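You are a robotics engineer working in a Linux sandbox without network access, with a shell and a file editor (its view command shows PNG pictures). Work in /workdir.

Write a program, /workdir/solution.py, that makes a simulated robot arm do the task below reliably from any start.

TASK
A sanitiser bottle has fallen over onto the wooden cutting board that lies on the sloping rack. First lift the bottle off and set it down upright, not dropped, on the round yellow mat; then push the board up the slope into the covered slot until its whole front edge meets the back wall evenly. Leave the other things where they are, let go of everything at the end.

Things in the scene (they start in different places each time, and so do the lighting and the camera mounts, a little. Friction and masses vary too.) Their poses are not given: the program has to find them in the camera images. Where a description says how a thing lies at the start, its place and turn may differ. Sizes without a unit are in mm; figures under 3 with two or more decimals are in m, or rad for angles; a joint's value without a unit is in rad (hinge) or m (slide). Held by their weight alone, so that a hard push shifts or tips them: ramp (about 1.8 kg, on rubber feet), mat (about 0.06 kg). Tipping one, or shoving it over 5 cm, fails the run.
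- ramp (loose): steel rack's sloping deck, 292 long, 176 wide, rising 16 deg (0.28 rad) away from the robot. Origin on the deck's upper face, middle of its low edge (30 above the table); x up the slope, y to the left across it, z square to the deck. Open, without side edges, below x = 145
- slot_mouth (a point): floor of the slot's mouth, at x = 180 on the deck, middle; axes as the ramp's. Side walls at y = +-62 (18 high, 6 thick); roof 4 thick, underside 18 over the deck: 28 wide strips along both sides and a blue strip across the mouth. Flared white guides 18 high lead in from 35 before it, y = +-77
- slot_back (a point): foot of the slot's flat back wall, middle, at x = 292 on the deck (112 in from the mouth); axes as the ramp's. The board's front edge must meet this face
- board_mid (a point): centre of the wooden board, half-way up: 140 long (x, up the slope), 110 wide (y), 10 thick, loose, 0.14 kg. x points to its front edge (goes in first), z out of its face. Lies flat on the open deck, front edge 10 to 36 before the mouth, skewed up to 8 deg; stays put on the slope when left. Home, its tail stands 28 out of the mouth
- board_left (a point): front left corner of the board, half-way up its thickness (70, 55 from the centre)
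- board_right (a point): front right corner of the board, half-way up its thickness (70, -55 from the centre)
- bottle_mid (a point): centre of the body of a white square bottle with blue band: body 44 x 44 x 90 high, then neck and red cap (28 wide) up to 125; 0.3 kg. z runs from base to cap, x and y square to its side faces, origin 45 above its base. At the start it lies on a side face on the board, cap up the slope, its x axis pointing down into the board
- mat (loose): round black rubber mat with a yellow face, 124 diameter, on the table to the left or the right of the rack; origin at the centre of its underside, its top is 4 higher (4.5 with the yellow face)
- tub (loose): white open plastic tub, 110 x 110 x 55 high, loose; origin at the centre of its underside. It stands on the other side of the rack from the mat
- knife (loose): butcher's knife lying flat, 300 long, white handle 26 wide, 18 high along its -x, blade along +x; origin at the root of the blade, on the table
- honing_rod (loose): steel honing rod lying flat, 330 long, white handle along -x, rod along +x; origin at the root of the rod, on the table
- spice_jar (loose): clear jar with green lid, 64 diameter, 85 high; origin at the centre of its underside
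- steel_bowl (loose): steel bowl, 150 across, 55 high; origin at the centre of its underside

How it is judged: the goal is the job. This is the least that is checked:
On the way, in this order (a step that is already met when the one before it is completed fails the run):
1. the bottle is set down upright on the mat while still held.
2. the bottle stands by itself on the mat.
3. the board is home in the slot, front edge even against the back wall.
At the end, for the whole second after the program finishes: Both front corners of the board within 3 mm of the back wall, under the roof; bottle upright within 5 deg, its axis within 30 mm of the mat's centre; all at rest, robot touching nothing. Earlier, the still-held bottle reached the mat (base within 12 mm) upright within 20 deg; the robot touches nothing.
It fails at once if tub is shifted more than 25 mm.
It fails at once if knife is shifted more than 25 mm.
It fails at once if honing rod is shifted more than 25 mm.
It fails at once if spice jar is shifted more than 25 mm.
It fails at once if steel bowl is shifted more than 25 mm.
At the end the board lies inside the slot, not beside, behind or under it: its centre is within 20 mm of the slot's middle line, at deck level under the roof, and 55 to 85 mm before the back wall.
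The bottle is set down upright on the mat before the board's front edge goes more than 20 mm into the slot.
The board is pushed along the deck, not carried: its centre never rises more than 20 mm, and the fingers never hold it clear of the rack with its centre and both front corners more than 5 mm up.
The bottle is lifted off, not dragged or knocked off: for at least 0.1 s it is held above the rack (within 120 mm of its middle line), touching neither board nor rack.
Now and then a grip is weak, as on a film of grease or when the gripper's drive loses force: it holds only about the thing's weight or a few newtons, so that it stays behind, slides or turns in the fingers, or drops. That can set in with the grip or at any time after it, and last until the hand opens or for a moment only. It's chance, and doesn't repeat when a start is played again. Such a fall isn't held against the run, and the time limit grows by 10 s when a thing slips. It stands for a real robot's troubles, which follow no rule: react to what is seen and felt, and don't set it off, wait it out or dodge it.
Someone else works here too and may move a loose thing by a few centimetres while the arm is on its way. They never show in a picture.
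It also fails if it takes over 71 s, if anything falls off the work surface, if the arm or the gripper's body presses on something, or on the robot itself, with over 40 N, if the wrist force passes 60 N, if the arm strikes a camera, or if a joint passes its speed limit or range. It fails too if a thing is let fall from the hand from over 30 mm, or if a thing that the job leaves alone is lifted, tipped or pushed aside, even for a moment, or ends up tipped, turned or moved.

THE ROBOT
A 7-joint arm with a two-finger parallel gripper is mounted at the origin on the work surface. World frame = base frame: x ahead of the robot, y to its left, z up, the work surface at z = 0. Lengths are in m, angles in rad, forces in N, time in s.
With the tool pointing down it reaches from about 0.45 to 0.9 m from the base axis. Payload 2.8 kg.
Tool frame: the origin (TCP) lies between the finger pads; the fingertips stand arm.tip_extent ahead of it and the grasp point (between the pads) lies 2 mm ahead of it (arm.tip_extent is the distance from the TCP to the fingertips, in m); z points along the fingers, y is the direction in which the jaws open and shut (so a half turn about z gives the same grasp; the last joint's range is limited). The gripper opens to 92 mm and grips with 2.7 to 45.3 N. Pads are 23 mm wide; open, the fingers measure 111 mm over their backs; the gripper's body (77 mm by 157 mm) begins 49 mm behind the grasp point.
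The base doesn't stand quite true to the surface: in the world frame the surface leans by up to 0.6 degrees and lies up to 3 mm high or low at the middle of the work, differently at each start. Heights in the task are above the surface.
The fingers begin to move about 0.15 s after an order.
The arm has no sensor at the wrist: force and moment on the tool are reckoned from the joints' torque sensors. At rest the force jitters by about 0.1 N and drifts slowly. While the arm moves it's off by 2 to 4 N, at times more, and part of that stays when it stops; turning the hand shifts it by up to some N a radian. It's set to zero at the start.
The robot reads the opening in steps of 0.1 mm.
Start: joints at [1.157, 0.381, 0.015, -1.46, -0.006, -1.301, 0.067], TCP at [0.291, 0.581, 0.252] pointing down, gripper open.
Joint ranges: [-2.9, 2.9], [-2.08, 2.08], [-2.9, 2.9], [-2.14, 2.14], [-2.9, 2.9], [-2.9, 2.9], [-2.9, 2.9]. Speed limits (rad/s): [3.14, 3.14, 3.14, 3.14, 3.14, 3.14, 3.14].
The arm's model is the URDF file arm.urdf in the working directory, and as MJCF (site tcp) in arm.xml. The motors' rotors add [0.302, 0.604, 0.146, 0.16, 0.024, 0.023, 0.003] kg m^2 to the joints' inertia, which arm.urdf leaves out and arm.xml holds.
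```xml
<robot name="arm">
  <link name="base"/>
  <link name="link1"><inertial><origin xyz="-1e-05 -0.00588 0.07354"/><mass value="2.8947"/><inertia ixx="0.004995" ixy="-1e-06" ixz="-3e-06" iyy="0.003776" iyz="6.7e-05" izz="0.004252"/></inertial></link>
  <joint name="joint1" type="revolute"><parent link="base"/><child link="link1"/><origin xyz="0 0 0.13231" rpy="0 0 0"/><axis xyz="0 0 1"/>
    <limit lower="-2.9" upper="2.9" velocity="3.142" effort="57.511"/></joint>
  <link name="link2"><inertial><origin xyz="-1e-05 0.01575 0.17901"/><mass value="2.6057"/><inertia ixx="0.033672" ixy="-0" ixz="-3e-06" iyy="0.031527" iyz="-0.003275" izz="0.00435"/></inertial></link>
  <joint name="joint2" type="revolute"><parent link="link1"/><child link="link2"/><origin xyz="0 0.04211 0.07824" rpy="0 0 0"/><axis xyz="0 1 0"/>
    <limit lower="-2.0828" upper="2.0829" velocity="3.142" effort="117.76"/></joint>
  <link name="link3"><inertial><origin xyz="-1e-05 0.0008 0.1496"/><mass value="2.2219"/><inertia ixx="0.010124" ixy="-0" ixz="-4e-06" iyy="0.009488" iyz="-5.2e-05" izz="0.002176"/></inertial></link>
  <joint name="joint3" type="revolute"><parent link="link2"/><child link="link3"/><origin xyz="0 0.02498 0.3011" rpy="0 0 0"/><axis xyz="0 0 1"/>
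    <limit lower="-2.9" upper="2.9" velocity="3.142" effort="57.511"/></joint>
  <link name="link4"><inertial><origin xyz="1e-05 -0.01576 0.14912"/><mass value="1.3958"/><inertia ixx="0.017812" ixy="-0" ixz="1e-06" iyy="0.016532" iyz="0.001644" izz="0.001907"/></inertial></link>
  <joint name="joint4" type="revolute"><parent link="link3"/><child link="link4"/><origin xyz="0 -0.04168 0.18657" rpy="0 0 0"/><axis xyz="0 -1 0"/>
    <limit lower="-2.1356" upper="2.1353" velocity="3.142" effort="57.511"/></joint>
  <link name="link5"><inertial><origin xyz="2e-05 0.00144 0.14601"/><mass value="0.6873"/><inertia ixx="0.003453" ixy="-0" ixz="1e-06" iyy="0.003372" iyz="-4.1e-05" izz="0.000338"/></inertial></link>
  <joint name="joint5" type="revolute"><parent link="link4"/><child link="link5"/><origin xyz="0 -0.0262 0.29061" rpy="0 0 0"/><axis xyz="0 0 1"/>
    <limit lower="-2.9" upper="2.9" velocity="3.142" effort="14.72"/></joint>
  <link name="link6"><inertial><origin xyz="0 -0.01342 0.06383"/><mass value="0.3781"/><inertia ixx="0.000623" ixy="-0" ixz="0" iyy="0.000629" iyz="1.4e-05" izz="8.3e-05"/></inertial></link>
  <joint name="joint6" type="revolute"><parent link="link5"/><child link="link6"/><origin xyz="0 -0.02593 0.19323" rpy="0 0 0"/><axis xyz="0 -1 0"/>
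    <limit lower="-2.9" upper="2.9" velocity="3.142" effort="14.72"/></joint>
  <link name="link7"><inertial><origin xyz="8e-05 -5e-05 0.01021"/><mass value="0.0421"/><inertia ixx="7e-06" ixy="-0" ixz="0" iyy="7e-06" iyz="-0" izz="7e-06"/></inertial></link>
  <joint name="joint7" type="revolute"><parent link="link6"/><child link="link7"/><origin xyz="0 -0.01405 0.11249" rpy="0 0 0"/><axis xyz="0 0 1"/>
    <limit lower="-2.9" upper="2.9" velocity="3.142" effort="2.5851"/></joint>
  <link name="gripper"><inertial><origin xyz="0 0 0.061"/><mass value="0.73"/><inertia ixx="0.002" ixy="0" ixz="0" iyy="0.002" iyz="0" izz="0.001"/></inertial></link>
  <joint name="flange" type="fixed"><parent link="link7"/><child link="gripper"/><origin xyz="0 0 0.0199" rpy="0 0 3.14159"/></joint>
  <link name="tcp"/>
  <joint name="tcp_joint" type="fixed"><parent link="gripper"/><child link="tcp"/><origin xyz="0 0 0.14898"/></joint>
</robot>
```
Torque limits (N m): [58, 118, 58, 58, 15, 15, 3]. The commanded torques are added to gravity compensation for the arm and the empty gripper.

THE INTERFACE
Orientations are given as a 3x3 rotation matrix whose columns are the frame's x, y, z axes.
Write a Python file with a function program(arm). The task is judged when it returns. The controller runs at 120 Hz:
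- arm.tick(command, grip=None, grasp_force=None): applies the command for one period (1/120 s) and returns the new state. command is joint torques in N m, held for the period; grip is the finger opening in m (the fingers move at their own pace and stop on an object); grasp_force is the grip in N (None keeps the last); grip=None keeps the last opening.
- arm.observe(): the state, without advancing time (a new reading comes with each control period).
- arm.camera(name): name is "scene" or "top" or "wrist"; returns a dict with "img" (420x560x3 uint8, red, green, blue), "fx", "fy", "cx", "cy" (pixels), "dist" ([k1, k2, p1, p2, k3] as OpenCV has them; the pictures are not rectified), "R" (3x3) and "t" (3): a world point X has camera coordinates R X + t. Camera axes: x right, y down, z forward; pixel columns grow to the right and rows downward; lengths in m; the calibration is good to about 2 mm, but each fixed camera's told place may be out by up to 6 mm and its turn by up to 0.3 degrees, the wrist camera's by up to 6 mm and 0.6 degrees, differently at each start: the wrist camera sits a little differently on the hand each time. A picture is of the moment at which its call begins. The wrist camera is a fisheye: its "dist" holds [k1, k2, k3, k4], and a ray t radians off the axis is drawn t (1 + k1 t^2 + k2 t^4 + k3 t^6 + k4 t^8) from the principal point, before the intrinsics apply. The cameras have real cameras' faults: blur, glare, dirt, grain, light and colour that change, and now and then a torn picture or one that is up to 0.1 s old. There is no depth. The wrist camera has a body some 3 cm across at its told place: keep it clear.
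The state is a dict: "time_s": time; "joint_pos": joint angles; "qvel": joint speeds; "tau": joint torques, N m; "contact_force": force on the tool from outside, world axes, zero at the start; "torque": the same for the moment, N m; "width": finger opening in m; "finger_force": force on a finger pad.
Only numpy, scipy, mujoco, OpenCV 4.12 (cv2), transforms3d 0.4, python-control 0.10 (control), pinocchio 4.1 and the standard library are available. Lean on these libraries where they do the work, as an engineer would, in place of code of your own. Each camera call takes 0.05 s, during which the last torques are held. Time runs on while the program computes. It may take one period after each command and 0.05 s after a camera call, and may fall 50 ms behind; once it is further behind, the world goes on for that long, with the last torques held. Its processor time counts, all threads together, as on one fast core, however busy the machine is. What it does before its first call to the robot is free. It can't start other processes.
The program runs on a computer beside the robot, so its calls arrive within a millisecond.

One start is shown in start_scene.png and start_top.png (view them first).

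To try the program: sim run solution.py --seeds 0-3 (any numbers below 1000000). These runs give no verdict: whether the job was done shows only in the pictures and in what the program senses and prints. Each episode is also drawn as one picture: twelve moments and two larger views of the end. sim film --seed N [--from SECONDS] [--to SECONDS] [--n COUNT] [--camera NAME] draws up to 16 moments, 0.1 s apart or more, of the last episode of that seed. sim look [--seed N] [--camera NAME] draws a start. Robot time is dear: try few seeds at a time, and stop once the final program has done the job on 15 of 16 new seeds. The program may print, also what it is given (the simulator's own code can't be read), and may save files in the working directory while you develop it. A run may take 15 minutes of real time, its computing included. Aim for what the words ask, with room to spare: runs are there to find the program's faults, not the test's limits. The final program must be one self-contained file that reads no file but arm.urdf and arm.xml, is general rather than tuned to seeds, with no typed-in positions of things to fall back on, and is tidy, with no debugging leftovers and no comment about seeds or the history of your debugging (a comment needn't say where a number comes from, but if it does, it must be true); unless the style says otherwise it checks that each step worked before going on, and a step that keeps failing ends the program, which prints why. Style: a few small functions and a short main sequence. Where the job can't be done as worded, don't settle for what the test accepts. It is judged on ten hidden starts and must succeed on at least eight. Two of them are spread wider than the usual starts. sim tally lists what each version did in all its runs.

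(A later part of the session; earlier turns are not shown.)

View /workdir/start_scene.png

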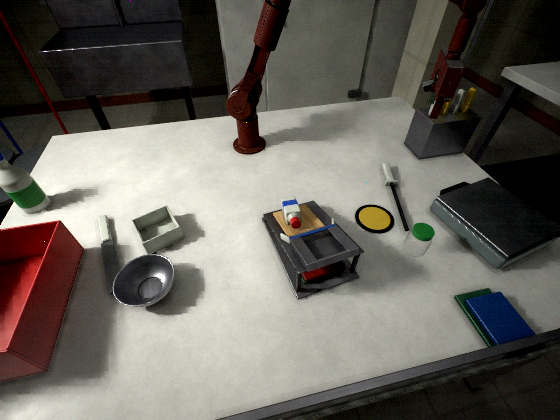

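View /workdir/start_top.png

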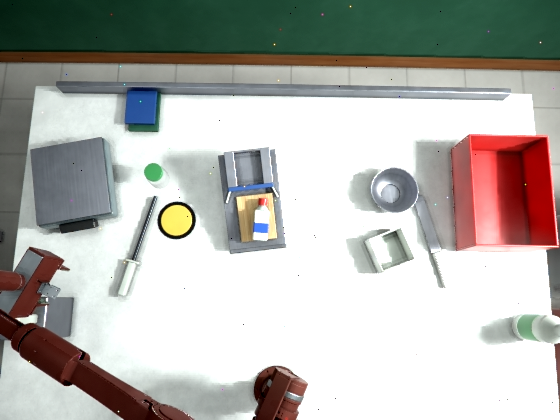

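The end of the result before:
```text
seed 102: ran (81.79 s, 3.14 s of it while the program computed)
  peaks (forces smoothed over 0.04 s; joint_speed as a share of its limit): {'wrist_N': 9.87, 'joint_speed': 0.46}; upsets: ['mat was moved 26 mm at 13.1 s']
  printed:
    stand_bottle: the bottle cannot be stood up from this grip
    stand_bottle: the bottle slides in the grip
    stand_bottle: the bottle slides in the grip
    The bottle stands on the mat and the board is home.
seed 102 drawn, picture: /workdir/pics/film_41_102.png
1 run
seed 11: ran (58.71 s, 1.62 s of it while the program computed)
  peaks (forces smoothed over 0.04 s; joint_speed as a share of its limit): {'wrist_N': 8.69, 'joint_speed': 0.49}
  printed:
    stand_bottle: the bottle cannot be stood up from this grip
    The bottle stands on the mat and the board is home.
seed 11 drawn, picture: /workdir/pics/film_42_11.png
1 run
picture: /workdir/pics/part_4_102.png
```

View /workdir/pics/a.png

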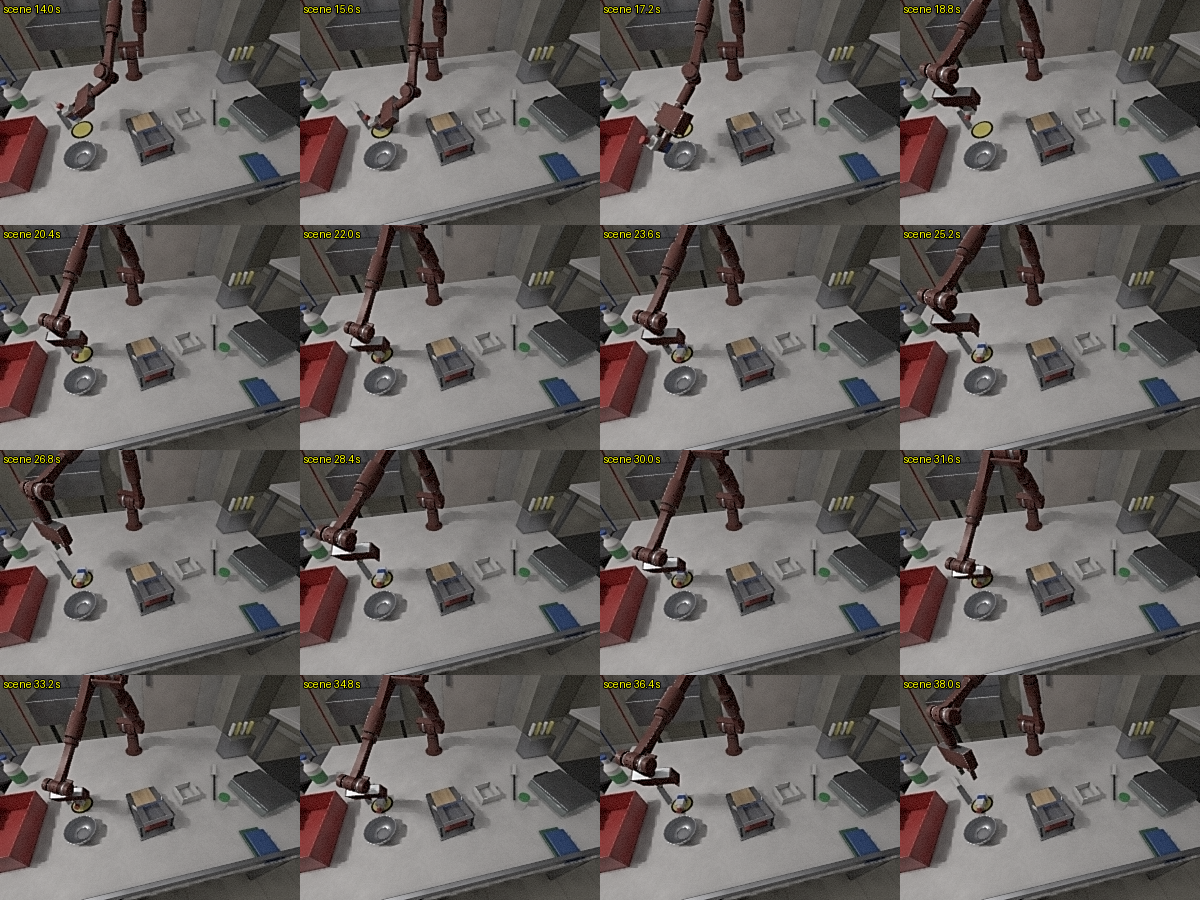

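```bash
cd /workdir && cat -n solution.py
```

```bash
cd /workdir && cat dev/wrap.py dev/t10.py dev/show.py; ls data; sim tally
```

```text
     1	"""Stand the fallen bottle on the mat, then push the cutting board home into the rack's slot.
     2	
     3	Things are found by fitting the outlines of their coloured parts to all cameras at once; heights
     4	and the back wall are found by touch. Poses are 4x4 matrices, lengths are in m, angles in rad.
     5	"""
     6	from contextlib import suppress
     7	from functools import lru_cache
     8	from itertools import product
     9	from types import SimpleNamespace
    10	
    11	import cv2
    12	import mujoco
    13	import numpy as np
    14	from scipy.interpolate import CubicSpline
    15	from scipy.spatial.distance import cdist
    16	from scipy.spatial.transform import Rotation
    17	
    18	cv2.setNumThreads(1)
    19	
    20	
    21	class Failed(Exception):
    22	    """A step did not work; the text says why."""
    23	
    24	
    25	# ---------------------------------------------------------------- geometry
    26	
    27	def pose(x=0.0, y=0.0, z=0.0, rx=0.0, ry=0.0, rz=0.0):
    28	    """Pose from a position and a rotation vector."""
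    29	    T = np.eye(4)
    30	    T[:3, :3] = cv2.Rodrigues(np.array([rx, ry, rz], float))[0]
    31	    T[:3, 3] = x, y, z
    32	    return T
    33	
    34	
    35	def apply(T, points):
    36	    return points @ T[:3, :3].T + T[:3, 3]
    37	
    38	
    39	def heading(T):
    40	    return np.arctan2(T[1, 0], T[0, 0])
    41	
    42	
    43	def bearing(T):
    44	    return np.arctan2(T[1, 3], T[0, 3])
    45	
    46	
    47	def difference(A, B):
    48	    """Shift and rotation vector that lead from pose A to pose B, in world axes."""
    49	    return np.r_[B[:3, 3] - A[:3, 3], Rotation.from_matrix(B[:3, :3] @ A[:3, :3].T).as_rotvec()]
    50	
    51	
    52	def near(A, B, shift, turn):
    53	    d = difference(A, B)
    54	    return np.linalg.norm(d[:3]) < shift and np.linalg.norm(d[3:]) < turn
    55	
    56	
    57	def span(half, step):
    58	    return np.arange(-half, half + step / 2, step)
    59	
    60	
    61	def grid(xs, ys, zs):
    62	    return np.stack(np.meshgrid(xs, ys, zs), -1).reshape(-1, 3)
    63	
    64	
    65	def rectangle(x0, x1, half):
    66	    return np.array([[x0, -half], [x1, -half], [x1, half], [x0, half]])
    67	
    68	
    69	def circle(radius, n):
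    70	    a = np.arange(n) * 2 * np.pi / n
    71	    return radius * np.c_[np.cos(a), np.sin(a)]
    72	
    73	
    74	def disc(radius):
    75	    points = grid(span(0.06, 0.002), span(0.06, 0.002), 0.0)
    76	    return points[np.linalg.norm(points, axis=1) < radius]
    77	
    78	
    79	def prism(colour, outline, z0, z1, need=0.0, lid=True):
    80	    """A coloured part. edges: rows of (point, direction, normal of the face on the left, on the
    81	    right) along its edges. probes: pairs of points just inside and just outside it.
    82	    need: the share of its outline that must be seen for a fit to be believed."""
    83	    low, high = (np.c_[outline, np.full(len(outline), z)] for z in (z0, z1))
    84	    up = np.array([0, 0, 1.0])
    85	    along = np.roll(low, -1, 0) - low
    86	    side = np.cross(along, up) / np.linalg.norm(along, axis=1)[:, None]
    87	    edges, probes = [], []
    88	    for i, n in enumerate(side):
    89	        for start, edge, left, right in ((low[i], along[i], n, 0 * n), (high[i], along[i], lid * up, n),
    90	                                         (low[i], high[i] - low[i], side[i - 1], n)):
    91	            count = round(np.linalg.norm(edge) / 0.005)
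    92	            edges += [(start + edge * (k + 0.5) / count, edge, left, right) for k in range(count)]
    93	        length = np.linalg.norm(along[i])
    94	        count = max(3, round(length / 0.02))
    95	        for share in np.linspace(0.005, length - 0.005, count) / length if len(outline) == 4 else [0.5]:
    96	            rim = (low[i] + high[i]) / 2 + share * along[i]
    97	            probes.append((rim - 0.005 * n, rim + 0.009 * n))
    98	    return SimpleNamespace(colour=colour, need=need, edges=np.array(edges), probes=np.array(probes))
    99	
   100	
   101	SLOPE = 0.28
   102	DECK = pose(z=0.030, ry=-SLOPE)                 # in the rack's frame, which lies level on the table
   103	GUIDES, MOUTH, BACK_WALL = 0.145, 0.180, 0.292  # along the deck
   104	BOARD_HALF_LENGTH, BOARD_HALF_WIDTH, BOARD_THICKNESS = 0.070, 0.055, 0.010
   105	BOTTLE_WIDTH, BOTTLE_BASE, CAP_CENTRE = 0.044, -0.045, 0.070
   106	MAT_TOP, JAR_TOP, BOWL_TOP, ROOF_TOP = 0.0045, 0.085, 0.055, 0.022
   107	
   108	STRIP = prism("blue", rectangle(MOUTH, MOUTH + 0.012, 0.068), 0.018, ROOF_TOP, need=0.6)
   109	BOARD = prism("wood", rectangle(-BOARD_HALF_LENGTH, BOARD_HALF_LENGTH, BOARD_HALF_WIDTH), 0, BOARD_THICKNESS, need=0.35)
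   110	BOTTLE = (prism("red", circle(0.014, 12), CAP_CENTRE - 0.01, CAP_CENTRE + 0.01, need=0.6),
   111	          prism("blue", rectangle(-0.022, 0.022, 0.022), -0.022, 0.008, lid=False))
   112	MAT = (prism("yellow", circle(0.052, 20), 0.004, MAT_TOP, need=0.1),
   113	       prism("dark", circle(0.062, 24), 0.0, 0.004, need=0.2))
   114	JAR = (prism("green", circle(0.032, 12), JAR_TOP - 0.012, JAR_TOP),)
   115	BOWL = (prism("edge", circle(0.08, 24), BOWL_TOP, BOWL_TOP),)     # sized so that the inner probes lie on the rim
   116	BOTTLE_POINTS = np.r_[grid(span(0.022, 0.044), span(0.022, 0.044), span(0.045, 0.09)), BOTTLE[0].edges[:, 0]]
   117	
   118	
   119	# ---------------------------------------------------------------- vision
   120	
   121	WORLD, FIXED = np.eye(4), 1e-6
   122	TABLE = np.arange(0.30, 0.92, 0.008), span(0.6, 0.008)
   123	
   124	
   125	@lru_cache
   126	def rectifier(fisheye, fx, fy, cx, cy, dist, size):
   127	    K = np.array([[fx, 0, cx], [0, fy, cy], [0, 0, 1]])
   128	    lens = cv2.fisheye if fisheye else cv2
   129	    return K, lens.initUndistortRectifyMap(K, np.array(dist), np.eye(3), K, size, cv2.CV_16SC2)
   130	
   131	
   132	def make_view(name, shot):
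   133	    """A picture as a pinhole view, white-balanced, with a map of each colour's strength."""
   134	    K, maps = rectifier(name == "wrist", shot["fx"], shot["fy"], shot["cx"], shot["cy"],
   135	                        tuple(shot["dist"]), shot["img"].shape[1::-1])
   136	    sample = shot["img"][100:-20:6, 60:-60:6].reshape(-1, 3) + 1.0
   137	    level = np.float32(np.percentile(sample, 75))
   138	    sample = sample[sample.max(1) <= max(235, np.percentile(sample.max(1), 5))]      # not blown out
   139	    sample = sample[sample.mean(1) >= np.median(sample.mean(1))]
   140	    tint = np.median(sample / sample.mean(1)[:, None], 0)
   141	    channels = cv2.split(cv2.remap(shot["img"], *maps, cv2.INTER_LINEAR, borderMode=cv2.BORDER_REPLICATE))
   142	    r, g, b = (cv2.GaussianBlur(c * np.float32(1 / t), (0, 0), 1.2 if name == "wrist" else 0.6)
   143	               for c, t in zip(channels, tint))
   144	    value = np.maximum(np.maximum(r, g), b) + 0.2 * level + 1
   145	    colours = {"blue": lambda: np.maximum((b - (r + g) / 2) / value, -0.12),
   146	               "red": lambda: np.maximum(np.minimum(r - 2 * g + b, r - b) / value, 0),
   147	               "wood": lambda: np.maximum(np.minimum(r - b, 4 * (g - b)) / value, 0),
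   148	               "yellow": lambda: np.maximum(2 * (np.minimum(r, g) - b) / (value + level), 0),
   149	               "green": lambda: np.maximum((g - np.maximum(r, b)) / value, 0),
   150	               "dark": lambda: 0.5 * level / (value + 0.3 * level),
   151	               "edge": lambda: np.minimum(cv2.morphologyEx(g, cv2.MORPH_GRADIENT, np.ones((3, 3))) / value, 0.3)}
   152	    T = np.eye(4)
   153	    T[:3, :3], T[:3, 3] = shot["R"], shot["t"]
   154	    return SimpleNamespace(name=name, K=K, T=T, map=lru_cache(lambda colour: colours[colour]()))
   155	
   156	
   157	def contrast(part, frame, spots, turn, views, hidden_from=np.inf):
   158	    """How much more of the part's colour lies inside it than around it, at each spot.
   159	    Probes beyond x = hidden_from in the frame do not count."""
   160	    score, probes = np.zeros(len(spots)), apply(turn, part.probes.reshape(-1, 3))
   161	    for view in views:
   162	        P = view.K @ (view.T @ frame)[:3]
   163	        offsets = (P[:, :3] @ probes.T).astype(np.float32)
   164	        for first in range(0, len(spots), 400):
   165	            some = spots[first:first + 400]
   166	            u, v, w = (P[:, :3] @ some.T + P[:, 3:]).astype(np.float32)[..., None] + offsets[:, None]
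   167	            w = np.maximum(w, 1e-3)
   168	            value = cv2.remap(view.map(part.colour), u / w, v / w, cv2.INTER_NEAREST)
   169	            shown = some[:, :1] + probes[1::2, 0] < hidden_from
   170	            score[first:first + 400] += np.maximum(((value[:, ::2] - value[:, 1::2]) * shown).mean(1), 0)
   171	    return score
   172	
   173	
   174	def search(parts, frame, spots, turns, views, hidden_from=np.inf):
   175	    """The pose frame @ spot @ turn that shows the parts best, and its score. Many spots are first
   176	    thinned out by the first part alone. A part that need not be seen cannot bring the score to zero."""
   177	    if len(spots) > 800:
   178	        spots = spots[np.argsort(contrast(parts[0], frame, spots, turns[len(turns) // 2], views))[-200:]]
   179	    scores = np.array([np.prod([contrast(part, frame, spots, turn, views, hidden_from) + 0.1 * (part.need == 0)
   180	                                for part in parts], 0) for turn in turns])
   181	    i, j = np.unravel_index(scores.argmax(), scores.shape)
   182	    return frame @ pose(*spots[j]) @ turns[i], scores[i, j]
   183	
   184	
   185	def match_edges(part, T, view, window):
   186	    """Look across the part's outline, at pose T in the camera's frame, for where its colour ends."""
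   187	    points, direction, left, right = part.edges.swapaxes(0, 1)
   188	    eye = np.linalg.inv(T)[:3, 3] - points
   189	    left, right = (left * eye).sum(1) > 0, (right * eye).sum(1) > 0
   190	    X, image = apply(T, points), view.map(part.colour)
   191	    pixel = X @ view.K[:2].T / X[:, 2:]
   192	    shown = (left != right) & (X[:, 2] > 0.03) & ((pixel > 3) & (pixel < np.array(image.shape[::-1]) - 4)).all(1)
   193	    if shown.sum() < 4:
   194	        return None
   195	    X, pixel = X[shown], pixel[shown]
   196	    normal = np.cross(X, np.where(left[shown, None], 1, -1) * direction[shown] @ T[:3, :3].T)[:, :2]
   197	    normal /= np.linalg.norm(normal, axis=1)[:, None] + 1e-12
   198	    radius = max(window * view.K[0, 0] / X[:, 2].mean(), 2.0)
   199	    steps = np.arange(-int(radius) - 3, int(radius) + 4)
   200	    lines = (pixel[:, None] + steps[:, None] * normal[:, None]).astype(np.float32)
   201	    profile = cv2.remap(image, lines, None, cv2.INTER_LINEAR, borderMode=cv2.BORDER_REPLICATE)
   202	    drop = (profile[:, :-4] + profile[:, 1:-3] - profile[:, 3:-1] - profile[:, 4:]) / 2
   203	    steps = steps[2:-2]
   204	    best = 1 + np.argmax((drop * np.exp(-0.5 * (steps / radius) ** 2))[:, 1:-1], 1)
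   205	    before, peak, after = (drop[np.arange(len(X)), best + k] for k in (-1, 0, 1))
   206	    offset = steps[best] + np.clip((after - before) / (2 * np.maximum(2 * peak - before - after, 1e-6)), -1, 1)
   207	    return SimpleNamespace(points=points[shown], X=X, normal=normal, offset=offset, radius=radius,
   208	                           strength=np.clip((peak - 0.03) / 0.1, 0, 1))
   209	
   210	
   211	def fit(layout, spread, views):
   212	    """Fit x, which starts at zero with the given spread, so that the (part, pose) pairs of layout(x)
   213	    lie on the colour edges. Each camera's mounting error is estimated along with it.
   214	    Returns x and the evidence for it, which is zero if too little of a part was seen."""
   215	    n = len(spread)
   216	    mounts = [[0.003] * 3 + [0.005 if view.name == "wrist" else 0.0025] * 3 for view in views]
   217	    prior = 1 / np.r_[spread, np.ravel(mounts)] ** 2
   218	    x = np.zeros(len(prior))
   219	    for window in (0.015, 0.012, 0.008, 0.005, 0.003, 0.002, 0.0015, 0.0015):
   220	        H, gradient = np.diag(prior), -prior * x
   221	        nudged = [layout(x[:n] + 1e-5 * e) for e in np.eye(n)]
   222	        confirmed = np.zeros((len(nudged[0]), len(views)))
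   223	        for (i, (part, T)), (j, view) in product(enumerate(layout(x[:n])), enumerate(views)):
   224	            mount = slice(n + 6 * j, n + 6 * j + 6)
   225	            camera = pose(*x[mount]) @ view.T
   226	            m = match_edges(part, camera @ T, view, window)
   227	            if m is None:
   228	                continue
   229	            ray = np.c_[m.normal, -(m.normal * m.X[:, :2]).sum(1) / m.X[:, 2]] * view.K[0, 0] / m.X[:, 2:]
   230	            J = np.zeros((len(ray), len(x)))
   231	            J[:, mount] = np.c_[ray, np.cross(m.X, ray)]
   232	            for k in range(n):
   233	                J[:, k] = ((apply(camera @ nudged[k][i][1], m.points) - m.X) * ray).sum(1) / 1e-5
   234	            # Blur swells or shrinks a whole outline a little: an offset common to all of it is no misfit.
   235	            swell = max(1.0, 0.0005 * view.K[0, 0] / m.X[:, 2].mean())
   236	            misfit = np.abs(m.offset - np.clip(np.median(m.offset), -swell, swell)) / m.radius
   237	            agree = m.strength / (1 + (misfit / 0.4) ** 2)
   238	            weight = agree * agree.mean() / (0.4 * m.radius) ** 2
   239	            W = np.diag(weight) - np.outer(weight, weight) / (weight.sum() + 1 / swell ** 2)
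   240	            H += J.T @ W @ J
   241	            gradient += J.T @ (W @ m.offset)
   242	            confirmed[i, j] = (m.strength * (misfit < 0.5)).sum() / max(len(ray), 12)
   243	        x += np.linalg.solve(H, gradient)
   244	    seen = np.linalg.norm(confirmed, axis=1)
   245	    return x[:n], seen.sum() * all(share >= part.need for share, (part, _) in zip(seen, nudged[0]))
   246	
   247	
   248	def refine(parts, guess, spread, views, axes=WORLD):
   249	    """Pose of a rigid thing and the evidence for it. spread: how far the guess may be out along
   250	    and about the given axes."""
   251	    centre = pose(*(guess - axes)[:3, 3]) @ axes
   252	    local = np.linalg.inv(centre) @ guess
   253	    x, evidence = fit(lambda x: [(part, centre @ pose(*x) @ local) for part in parts], spread, views)
   254	    return centre @ pose(*x) @ local, evidence
   255	
   256	
   257	def best_of(name, fits, priors=1.0):
   258	    """The result with the most evidence, of (result, evidence) pairs weighted by priors."""
   259	    weights = np.multiply([evidence for _, evidence in fits], priors)
   260	    if not weights.any():
   261	        raise Failed(f"cannot see the {name}")
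   262	    return fits[weights.argmax()][0]
   263	
   264	
   265	def around(T):
   266	    """The whole table, or the part of it near a pose, as x and y values."""
   267	    return TABLE if T is None else (T[0, 3] + span(0.064, 0.006), T[1, 3] + span(0.064, 0.006))
< truncated lines 268-555 >
... grid(span(0.04, 0.04), span(0.04, 0.04), [-0.16, -0.2, -0.24, -0.3]),
   556	                    grid([0.07, 0.104], [-0.004, 0.036], [-0.11, -0.15])]            # the last: the camera
   557	FINGER_POINTS = grid(span(0.011, 0.022), [-0.047, -0.037, 0.037, 0.047], [-0.02, 0.014])
   558	
   559	
   560	def clearance(scene, points, margin=0.0):
   561	    """Least height of the points over the table, the rack and the obstacles, these widened by margin."""
   562	    x, y, z = apply(np.linalg.inv(scene.rack), points).T
   563	    deck = DECK[2, 3] + x * np.tan(SLOPE) + np.where(x + margin > GUIDES * np.cos(SLOPE), ROOF_TOP, BOARD_THICKNESS)
   564	    floor = np.where((x > -margin) & (x < BACK_WALL + margin) & (np.abs(y) < 0.088 + margin), deck, 0)
   565	    for centre, radius, height in scene.obstacles:
   566	        floor = np.maximum(floor, height * (np.linalg.norm(points[:, :2] - centre, axis=1) < radius + margin))
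   567	    return (z - floor).min()
   568	
   569	
   570	def is_clear(scene, T, caution):
   571	    """The hand is off everything, over anything that lies flat, and not out among the bins and
   572	    blocks at the table's ends. The margins grow with caution, from 0 to 1."""
   573	    body = apply(T, BODY_POINTS)
   574	    outermost = np.abs(body[body[:, 2] < TRAVEL_HEIGHT, 1]).max(initial=0)
   575	    return (clearance(scene, body, 0.005 + 0.01 * caution) > 0.002 + 0.006 * caution
   576	            and clearance(scene, apply(T, FINGER_POINTS)) > -0.003 and body[:, 2].min() > FLAT_THINGS
   577	            and outermost < max(WORK_HALF_WIDTH, abs(T[1, 3]) + 0.15 - 0.12 * caution))
   578	
   579	
   580	def choose(scene, poses):
   581	    """The first tool pose that leaves the hand clear and can be reached from above, or None."""
   582	    for caution, T in product((1, 0), poses):
   583	        both = T, backed_off(T)
   584	        entries = (posture(raised(P, TRAVEL_HEIGHT)) for P in both)
   585	        if (all(is_clear(scene, P, caution) for P in both)
   586	                and all(q is not None and all(comfortable(inverse(P, q)) for P in both) for q in entries)):
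   587	            return T
   588	    return None
   589	
   590	
   591	def backed_off(T):
   592	    return pose(z=0.04) @ T @ pose(z=-0.035)
   593	
   594	
   595	def inward(scene, T):
   596	    """Distance of the wrist from the free ground between the robot and the rack."""
   597	    return np.linalg.norm((T @ WRIST)[:2, 3] - scene.rack[:2, 3] / 2)
   598	
   599	
   600	def raised(T, height):
   601	    return pose(z=max(0.0, height - T[2, 3])) @ T
   602	
   603	
   604	def travel(robot, goal):
   605	    """Go to a tool pose, over the top of the things on the table."""
   606	    above = raised(goal, TRAVEL_HEIGHT)
   607	    if robot.target[2, 3] < TRAVEL_HEIGHT - 0.015:
   608	        robot.move(raised(robot.target, TRAVEL_HEIGHT))
   609	    q = posture(above)
   610	    if q is None:
   611	        raise Failed("the place is out of reach")
   612	    path = []
   613	    for between in np.linspace(robot.q, q, 12)[1:]:
   614	        path.append(inverse(raised(forward(between)[0], TRAVEL_HEIGHT - 0.015), between))
   615	        if path[-1] is None:
   616	            raise Failed("the way is out of reach")
   617	    robot.follow(path, speed=0.3 if robot.holding else 0.5)
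   618	    if above[2, 3] > goal[2, 3]:
   619	        robot.move(goal)
   620	
   621	
   622	def look_at(robot, T, yaw):
   623	    """Put the wrist camera over a pose."""
   624	    x, y = T[:2, 3] * max(1, 0.46 / np.linalg.norm(T[:2, 3]))
   625	    travel(robot, pose(x, y, LOOK_HEIGHT, rz=yaw) @ DOWN)
   626	
   627	
   628	# ---------------------------------------------------------------- the bottle
   629	
   630	def grasps(scene, bottle):
   631	    """Tool poses across the bottle's body, best first. A hand that leans towards the cap is still
   632	    well above the table when the bottle stands upright, and a bottle held above its middle
   633	    tends to hang upright should it pivot."""
   634	    for lean in (0.6, 0.45, 0.3, 0.1):
   635	        hold = pose(x=-0.003, z=0.014, ry=lean - np.pi / 2) @ DOWN
   636	        sides = [bottle @ pose(rz=k * np.pi / 2) @ hold for k in range(4)]
   637	        yield from sorted((T for T in sides if T[2, 2] < -0.2), key=lambda T: T[2, 2] + inward(scene, T))
   638	
   639	
   640	def sight_mat(robot, scene):
   641	    """Find the mat again, for it may have been moved, and a free spot on it. If the arm hides it
   642	    just now, the last sighting stands until the bottle is over it."""
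   643	    with suppress(Failed):
   644	        scene.mat = robot.see(lambda views: find_mat(views, scene.mat))
   645	    scene.spot = robot.see(lambda views: find_free_spot(views, scene.mat))
   646	
   647	
   648	def sight_bottle(robot, scene):
   649	    """Find the bottle wherever it is, then from close by."""
   650	    try:
   651	        bottle = robot.see(lambda views: find_bottle(views, scene.rack))
   652	    except Failed:
   653	        travel(robot, forward(robot.home)[0])
   654	        bottle = robot.see(lambda views: find_bottle(views, scene.rack))
   655	    look_at(robot, bottle, bearing(bottle))
   656	    scene.rack, scene.board = robot.see(lambda views: find_rack(views, scene.rack))
   657	    return robot.see(lambda views: find_bottle(views, scene.rack, bottle))
   658	
   659	
   660	def check_hold(robot):
   661	    """Update where the bottle sits in the hand; True if it has stayed in place."""
   662	    before = robot.held
   663	    if robot.holding:
   664	        robot.held = robot.see(lambda views: find_bottle_held(views, robot.tool, before))
   665	    if not robot.holding:
   666	        raise Failed("the bottle slipped out of the hand")
   667	    return near(before, robot.held, 0.006, 0.12)
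   668	
   669	
   670	def pick_up(robot, scene):
   671	    bottle = sight_bottle(robot, scene)
   672	    grasp = choose(scene, grasps(scene, bottle))
   673	    if grasp is None:
   674	        raise Failed("there is no clear way to grasp the bottle")
   675	    travel(robot, backed_off(grasp))
   676	    sight_mat(robot, scene)
   677	    if not near(bottle, robot.see(lambda views: find_bottle_shifted(views, bottle)), 0.008, 0.15):
   678	        raise Failed("the bottle has moved")
   679	    if robot.feel(grasp, speed=0.07, force=9, lag=0.008):
   680	        raise Failed("the fingers met something on the way to the bottle")
   681	    robot.grip(0.0)
   682	    if abs(robot.state["width"] - BOTTLE_WIDTH) > 0.006:
   683	        raise Failed("the fingers did not close on the bottle's body")
   684	    robot.held = np.linalg.inv(grasp) @ bottle
   685	    check_hold(robot)
   686	    robot.move(pose(z=0.025) @ grasp, speed=0.06)
   687	    if not check_hold(robot):
   688	        raise Failed("the bottle slides in the grip")
   689	
   690	
   691	def bring_over_mat(robot, scene):
   692	    """Hold the bottle upright just above the middle of the mat, following the mat if it is moved
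   693	    and the bottle if it slides in the grip. Once it has pivoted its tilt is too hard to judge, so
   694	    it is laid down to be grasped anew."""
   695	    grasped = robot.held
   696	    for arrived in range(4):
   697	        stand = scene.mat @ scene.spot @ pose(z=MAT_TOP - BOTTLE_BASE)
   698	        tools = [stand @ pose(rz=a) @ np.linalg.inv(robot.held) for a in span(np.pi, np.pi / 18)]
   699	        tools.sort(key=lambda T: np.linalg.norm(difference(robot.tool, T)[3:]) if arrived else inward(scene, T))
   700	        goal = choose(scene, tools)
   701	        if goal is None:
   702	            break
   703	        goal = pose(z=HOVER) @ goal
   704	        if near(robot.tool, goal, 0.06, 0.5) and comfortable(inverse(goal, robot.q)):
   705	            robot.move(goal, speed=0.1)
   706	        else:
   707	            travel(robot, goal)
   708	        slack = 1 if check_hold(robot) else 2          # a grip that slips is not asked for fine corrections
   709	        scene.mat = robot.see(lambda views: find_mat(views, scene.mat))
   710	        if not near(grasped, robot.held, np.inf, 0.2):
   711	            break
   712	        if upright_at(robot.tool @ robot.held, scene.mat @ scene.spot, 0.007 * slack, 0.08 * slack):
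   713	            return
   714	    lay_over_mat(robot, scene)
   715	    raise Failed("the bottle cannot be stood up from this grip")
   716	
   717	
   718	def lay_over_mat(robot, scene):
   719	    """Hold the bottle level just above the mat, cap away from the robot, where it is easy to grasp anew."""
   720	    rest = scene.mat @ scene.spot @ pose(z=MAT_TOP + BOTTLE_WIDTH / 2, rz=bearing(scene.mat))
   721	    tools = [rest @ pose(rz=a) @ pose(x=-0.015, ry=np.pi / 2) @ pose(rz=k * np.pi / 2) @ np.linalg.inv(robot.held)
   722	             for a, k in product((0, 0.5, -0.5, 1, -1, 1.5, -1.5), range(4))]
   723	    goal = choose(scene, tools)
   724	    if goal is not None:
   725	        travel(robot, pose(z=2 * HOVER) @ goal)
   726	
   727	
   728	def upright_at(bottle, mat, shift, tilt):
   729	    return bottle[2, 2] > np.cos(tilt) and np.linalg.norm((bottle - mat)[:2, 3]) < shift
   730	
   731	
   732	def let_go(robot, scene):
   733	    """Lower whatever is held until it rests, open the hand and back away."""
   734	    if robot.holding:
   735	        depth = max(0.0, clearance(scene, apply(robot.tool @ robot.held, BOTTLE_POINTS))) + 0.016
   736	        robot.feel(pose(z=-depth) @ robot.target, speed=0.025, force=4.5, lag=0.005)
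   737	    robot.held = None
   738	    if robot.opening < OPEN:
   739	        robot.q = np.array(robot.state["joint_pos"])
   740	        robot.grip(OPEN)
   741	    if robot.tool[2, 3] < TRAVEL_HEIGHT - 0.015:
   742	        robot.move(backed_off(robot.target), speed=0.15)
   743	
   744	
   745	def stand_bottle(robot, scene):
   746	    try:
   747	        pick_up(robot, scene)
   748	        bring_over_mat(robot, scene)
   749	    finally:
   750	        let_go(robot, scene)
   751	    scene.mat, bottle = robot.see(lambda views: (find_mat(views, scene.mat), find_bottle(views, scene.rack, scene.mat)))
   752	    if not upright_at(bottle, scene.mat, 0.023, 0.2):
   753	        raise Failed("the bottle does not stand in the middle of the mat")
   754	
   755	
   756	# ---------------------------------------------------------------- the board
   757	
   758	PUSH_HEIGHT = 0.003
   759	PUSH_CLIMB = 0.018                             # the fingers creep up the tail, so as not to press it onto the deck
   760	FINGER_EDGE = pose(x=0.0115, z=0.014)          # leading edge of the fingertips, in the tool's frame
   761	
   762	
   763	def pusher(edge):
   764	    """Tool pose that puts the fingertips' leading edge at a pose on the deck. The hand stands square
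   765	    to the deck, or leans up the slope as far as the elbow's range makes it."""
   766	    def leaning(lean):
   767	        return edge @ pose(ry=lean) @ DOWN @ np.linalg.inv(FINGER_EDGE)
   768	
   769	    leans = np.linspace(0, 0.8, 9)
   770	    return leaning(np.interp(MIN_REACH, [reach(leaning(lean)) for lean in leans], leans))
   771	
   772	
   773	def wall_gap(board):
   774	    """Distance from the back wall of the board's front corner that is further from it."""
   775	    return BACK_WALL - apply(board, grid(BOARD_HALF_LENGTH, [-BOARD_HALF_WIDTH, BOARD_HALF_WIDTH], 0.0))[:, 0].min()
   776	
   777	
   778	def sight_board(robot, scene, along):
   779	    look_at(robot, scene.rack @ DECK @ pose(x=along), heading(scene.rack))
   780	    scene.rack, scene.board = robot.see(lambda views: find_rack(views, scene.rack))
   781	
   782	
   783	def touch_deck(robot, scene):
   784	    """The deck's pose, its height corrected by touching the top of the board."""
   785	    deck = scene.rack @ DECK
   786	    spot = deck @ scene.board @ pose(x=min(0.0, MOUTH - 0.018 - scene.board[0, 3]), z=BOARD_THICKNESS)
   787	    above = pusher(spot @ pose(z=0.018))
   788	    robot.move(above)
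   789	    if not robot.feel(pose(*-0.03 * deck[:3, 2]) @ above, speed=0.02, force=3.5, lag=0.003):
   790	        raise Failed("did not feel the board")
   791	    error = (np.linalg.inv(spot) @ robot.tool @ FINGER_EDGE)[2, 3]
   792	    if abs(error) > 0.008:
   793	        raise Failed("the board is not where it was seen")
   794	    robot.move(above, speed=0.1)
   795	    return deck @ pose(z=error)
   796	
   797	
   798	def push(robot, scene, deck):
   799	    """Push on the tail with both fingers, which keeps the board square to the hand, and steer it
   800	    onto the slot's middle line on the way to the back wall."""
   801	    tail = scene.board @ pose(x=-BOARD_HALF_LENGTH, z=PUSH_HEIGHT)
   802	    start = pusher(deck @ tail @ pose(x=-0.018))
   803	    robot.move(pose(*0.025 * deck[:3, 2]) @ start, speed=0.15)
   804	    if robot.feel(start, speed=0.04, force=5, lag=0.004):
   805	        raise Failed("the fingers met something behind the board")
   806	    x0, y0, home = tail[0, 3], tail[1, 3], BACK_WALL - 2 * BOARD_HALF_LENGTH
   807	    steering = max(0.01, min(0.06, home - x0))
   808	    way = []
   809	    for x in np.arange(x0, home + 0.03, 0.01):
   810	        left = max(0.0, 1 - (x - x0) / steering)
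   811	        way.append(pusher(deck @ pose(x, left * y0, PUSH_HEIGHT + PUSH_CLIMB * (x - x0), rz=left * heading(tail))))
   812	    robot.feel(*way, speed=0.03, force=7, lag=0.010)
   813	    robot.wait(0.3)
   814	
   815	
   816	def push_board_home(robot, scene):
   817	    sight_board(robot, scene, scene.board[0, 3] + 0.01)
   818	    try:
   819	        push(robot, scene, touch_deck(robot, scene))
   820	    finally:
   821	        back = pose(*-0.015 * (scene.rack @ DECK)[:3, 0]) @ robot.tool
   822	        robot.move(back, pose(z=0.03) @ back, speed=0.1)
   823	    sight_board(robot, scene, MOUTH - 0.02)
   824	    if wall_gap(scene.board) > 0.002:
   825	        raise Failed(f"a corner of the board is {1000 * wall_gap(scene.board):.1f} mm short of the back wall")
   826	
   827	
   828	# ---------------------------------------------------------------- the job
   829	
   830	def survey(robot, scene):
   831	    scene.rack, scene.board = robot.see(find_rack)
   832	    scene.mat = robot.see(find_mat)
   833	    scene.obstacles = robot.see(lambda views: find_obstacles(views, scene.mat))
   834	
   835	
   836	def program(arm):
   837	    robot, scene = Robot(arm), SimpleNamespace()
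   838	    for step in (survey, stand_bottle, push_board_home):
   839	        for _ in range(4):
   840	            try:
   841	                step(robot, scene)
   842	                break
   843	            except Failed as why:
   844	                print(f"{step.__name__}: {why}")
   845	        else:
   846	            print(f"Stopping: {step.__name__} keeps failing.")
   847	            return
   848	    print("The bottle stands on the mat and the board is home.")
```

```text
import sys,pickle,traceback,numpy as np,time
SRC=open('/workdir/solution.py').read().replace('    seen = np.linalg','    fit.debug = (layout(x[:n]), x[n:].reshape(-1, 6), confirmed)\n    seen = np.linalg')
exec(compile(SRC,'solution','exec'),globals())
_program=program
np.set_printoptions(precision=4,suppress=True,linewidth=170)
def program(arm):
    log=[];shots=[];ev=[];R=[None]
    class A:
        tip_extent=arm.tip_extent
        def observe(s): return arm.observe()
        def tick(s,u,g=None,f=None):
            if 'HOOK' in globals(): u,g,f=HOOK(R[0],u,g,f)
            st=arm.tick(u,g,f); r=R[0]
            log.append(np.r_[st['time_s'],r.q,st['joint_pos'],st['qvel'],u,st['contact_force'],st['width'],st['finger_force']]); return st
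        def camera(s,n):
            st=arm.observe();c=arm.camera(n);shots.append(dict(c,name=n,time=st['time_s'],q=st['joint_pos']));return c
    G=globals();oi=Robot.__init__
    def init(s,a): oi(s,a);R[0]=s
    Robot.__init__=init
    def fmt(r):
        if isinstance(r,tuple): return ' | '.join(map(fmt,r))
        if isinstance(r,np.ndarray) and r.shape==(4,4): return str(r[:3,3])+' z'+str(r[:3,2].round(3))+' h%.3f'%heading(r)
        return str(r)
    def wrap(o,n):
        f=getattr(o,n) if not isinstance(o,dict) else o[n]
        def w(*a,**k):
            t=arm.observe()['time_s'];i=len(shots)
            try: r=f(*a,**k)
            except Failed as e: ev.append('%.2f %s FAIL %s shot%d'%(t,n,e,i));raise
            ev.append('%.2f-%.2f %s %s %s shot%d'%(t,arm.observe()['time_s'],n,fmt(r),fit.debug[2].round(2).tolist() if n.startswith('find') and hasattr(fit,'debug') else 'w=%.4f'%R[0].state['width'],i));return r
        if isinstance(o,dict): o[n]=w
        else: setattr(o,n,w)
    for n in [k for k in G if k.startswith('find_')]+['choose','touch_deck','wall_gap','let_go']: wrap(G,n)
    wrap(Robot,'feel');wrap(Robot,'grip')
    try: _program(A())
    except Exception: traceback.print_exc(file=sys.stdout)
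    finally:
        tag='%05d'%(abs(shots[0]['t'][2]*1e7)%1e5)
        print('tag',tag);open('/workdir/data/r_%s.txt'%tag,'w').write('\n'.join(ev)+'\n')
        pickle.dump(dict(log=np.array(log),shots=shots),open('/workdir/data/r_%s.pkl'%tag,'wb'))
from t1 import *
import re
of=S.fit;rec=[]
def fit2(layout,spread,views):
    x,e=of(layout,spread,views);rec.append((layout(x)[0][1],e));return x,e
S.fit=fit2
for f in sorted(glob.glob('data/r_*.txt')):
    D=pickle.load(open(f[:-3]+'pkl','rb'));held=None;print(f)
    for l in open(f):
        if ' find_bottle ' in l: held=None
        m=re.search(r'find_bottle_held.*shot(\d+)',l)
        if not m or int(m[1])>len(D['shots']): continue
        n=int(m[1]);sh=D['shots'][n-3:n];vs=[make_view(s['name'],s) for s in sh];tool=forward(sh[2]['q'])[0];rec.clear()
        if held is None: held=np.linalg.inv(pose(x=-0.004,z=0.011,ry=.6-np.pi/2)@DOWN)
        try: held=find_bottle_held(vs,tool,held)
        except Failed: print('  ',n,'FAIL');continue
        ang=lambda T:np.degrees(np.arctan2(-T[2,2],T[0,2]))
        print('  ',n,'%.0f'%ang(held),(held[[0,2],3]*1e3).round(),' '.join('%.0f:%.2f'%(ang(np.linalg.inv(tool)@T),e) for T,e in rec))
import sys,pickle,cv2,numpy as np
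D=pickle.load(open('/workdir/data/r_%s.pkl'%sys.argv[1],'rb'));rows=[]
for n in map(int,sys.argv[2:]):
    rows.append(np.hstack([(255*np.clip(s['img']/np.percentile(s['img'],98),0,1)**.7).astype('u1') for s in D['shots'][n-3:n]]))
cv2.imwrite('/workdir/pics/w.png',np.vstack(rows)[...,::-1])
r_05859.pkl
r_05859.txt
r_15295.pkl
r_15295.txt
r_18196.pkl
r_18196.txt
r_27667.pkl
r_27667.txt
r_40856.pkl
r_40856.txt
r_45406.pkl
r_45406.txt
r_49788.pkl
r_49788.txt
r_51700.pkl
r_51700.txt
r_57242.pkl
r_57242.txt
r_61854.pkl
r_61854.txt
r_66269.pkl
r_66269.txt
r_72930.pkl
r_72930.txt
r_74445.pkl
r_74445.txt
r_82814.pkl
r_82814.txt
r_84210.pkl
r_84210.txt
r_85788.pkl
r_85788.txt
r_90920.pkl
r_90920.txt
start_0.pkl
start_1.pkl
sv_1.2157.pkl
sv_1.2286.pkl
sv_1.2506.pkl
version 1, dev/grab.py: 2 runs, on seeds 0-1; peak wrist force 1 N, highest fall 0 mm, largest shift of a thing to be left alone 0 mm
version 2, dev/survey.py: 3 runs, on seeds 1,8-9; peak wrist force 2 N, highest fall 0 mm, largest shift of a thing to be left alone 1 mm
version 3, dev/wrap.py: 8 runs, on seeds 0-3,8-11; peak wrist force 13 N, highest fall 0 mm, largest shift of a thing to be left alone 1 mm
version 4, dev/drop.py: 8 runs, on seeds 20-26; peak wrist force 12 N, highest fall 116 mm, largest shift of a thing to be left alone 19 mm
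version 5, dev/paths.py: 1 runs, on seeds 5; peak wrist force 8 N, highest fall 0 mm, largest shift of a thing to be left alone 0 mm
version 6, solution.py: 8 runs, on seeds 100-107; peak wrist force 11 N, highest fall 0 mm, largest shift of a thing to be left alone 0 mm
version 7, dev/wrap.py: 1 runs, on seeds 102; peak wrist force 10 N, highest fall 0 mm, largest shift of a thing to be left alone 0 mm
version 8, solution.py: 9 runs, on seeds 102,200-207; peak wrist force 11 N, highest fall 0 mm, largest shift of a thing to be left alone 0 mm
version 9, solution.py as it stands: 2 runs, on seeds 11,102; peak wrist force 10 N, highest fall 8 mm, largest shift of a thing to be left alone 0 mm
```

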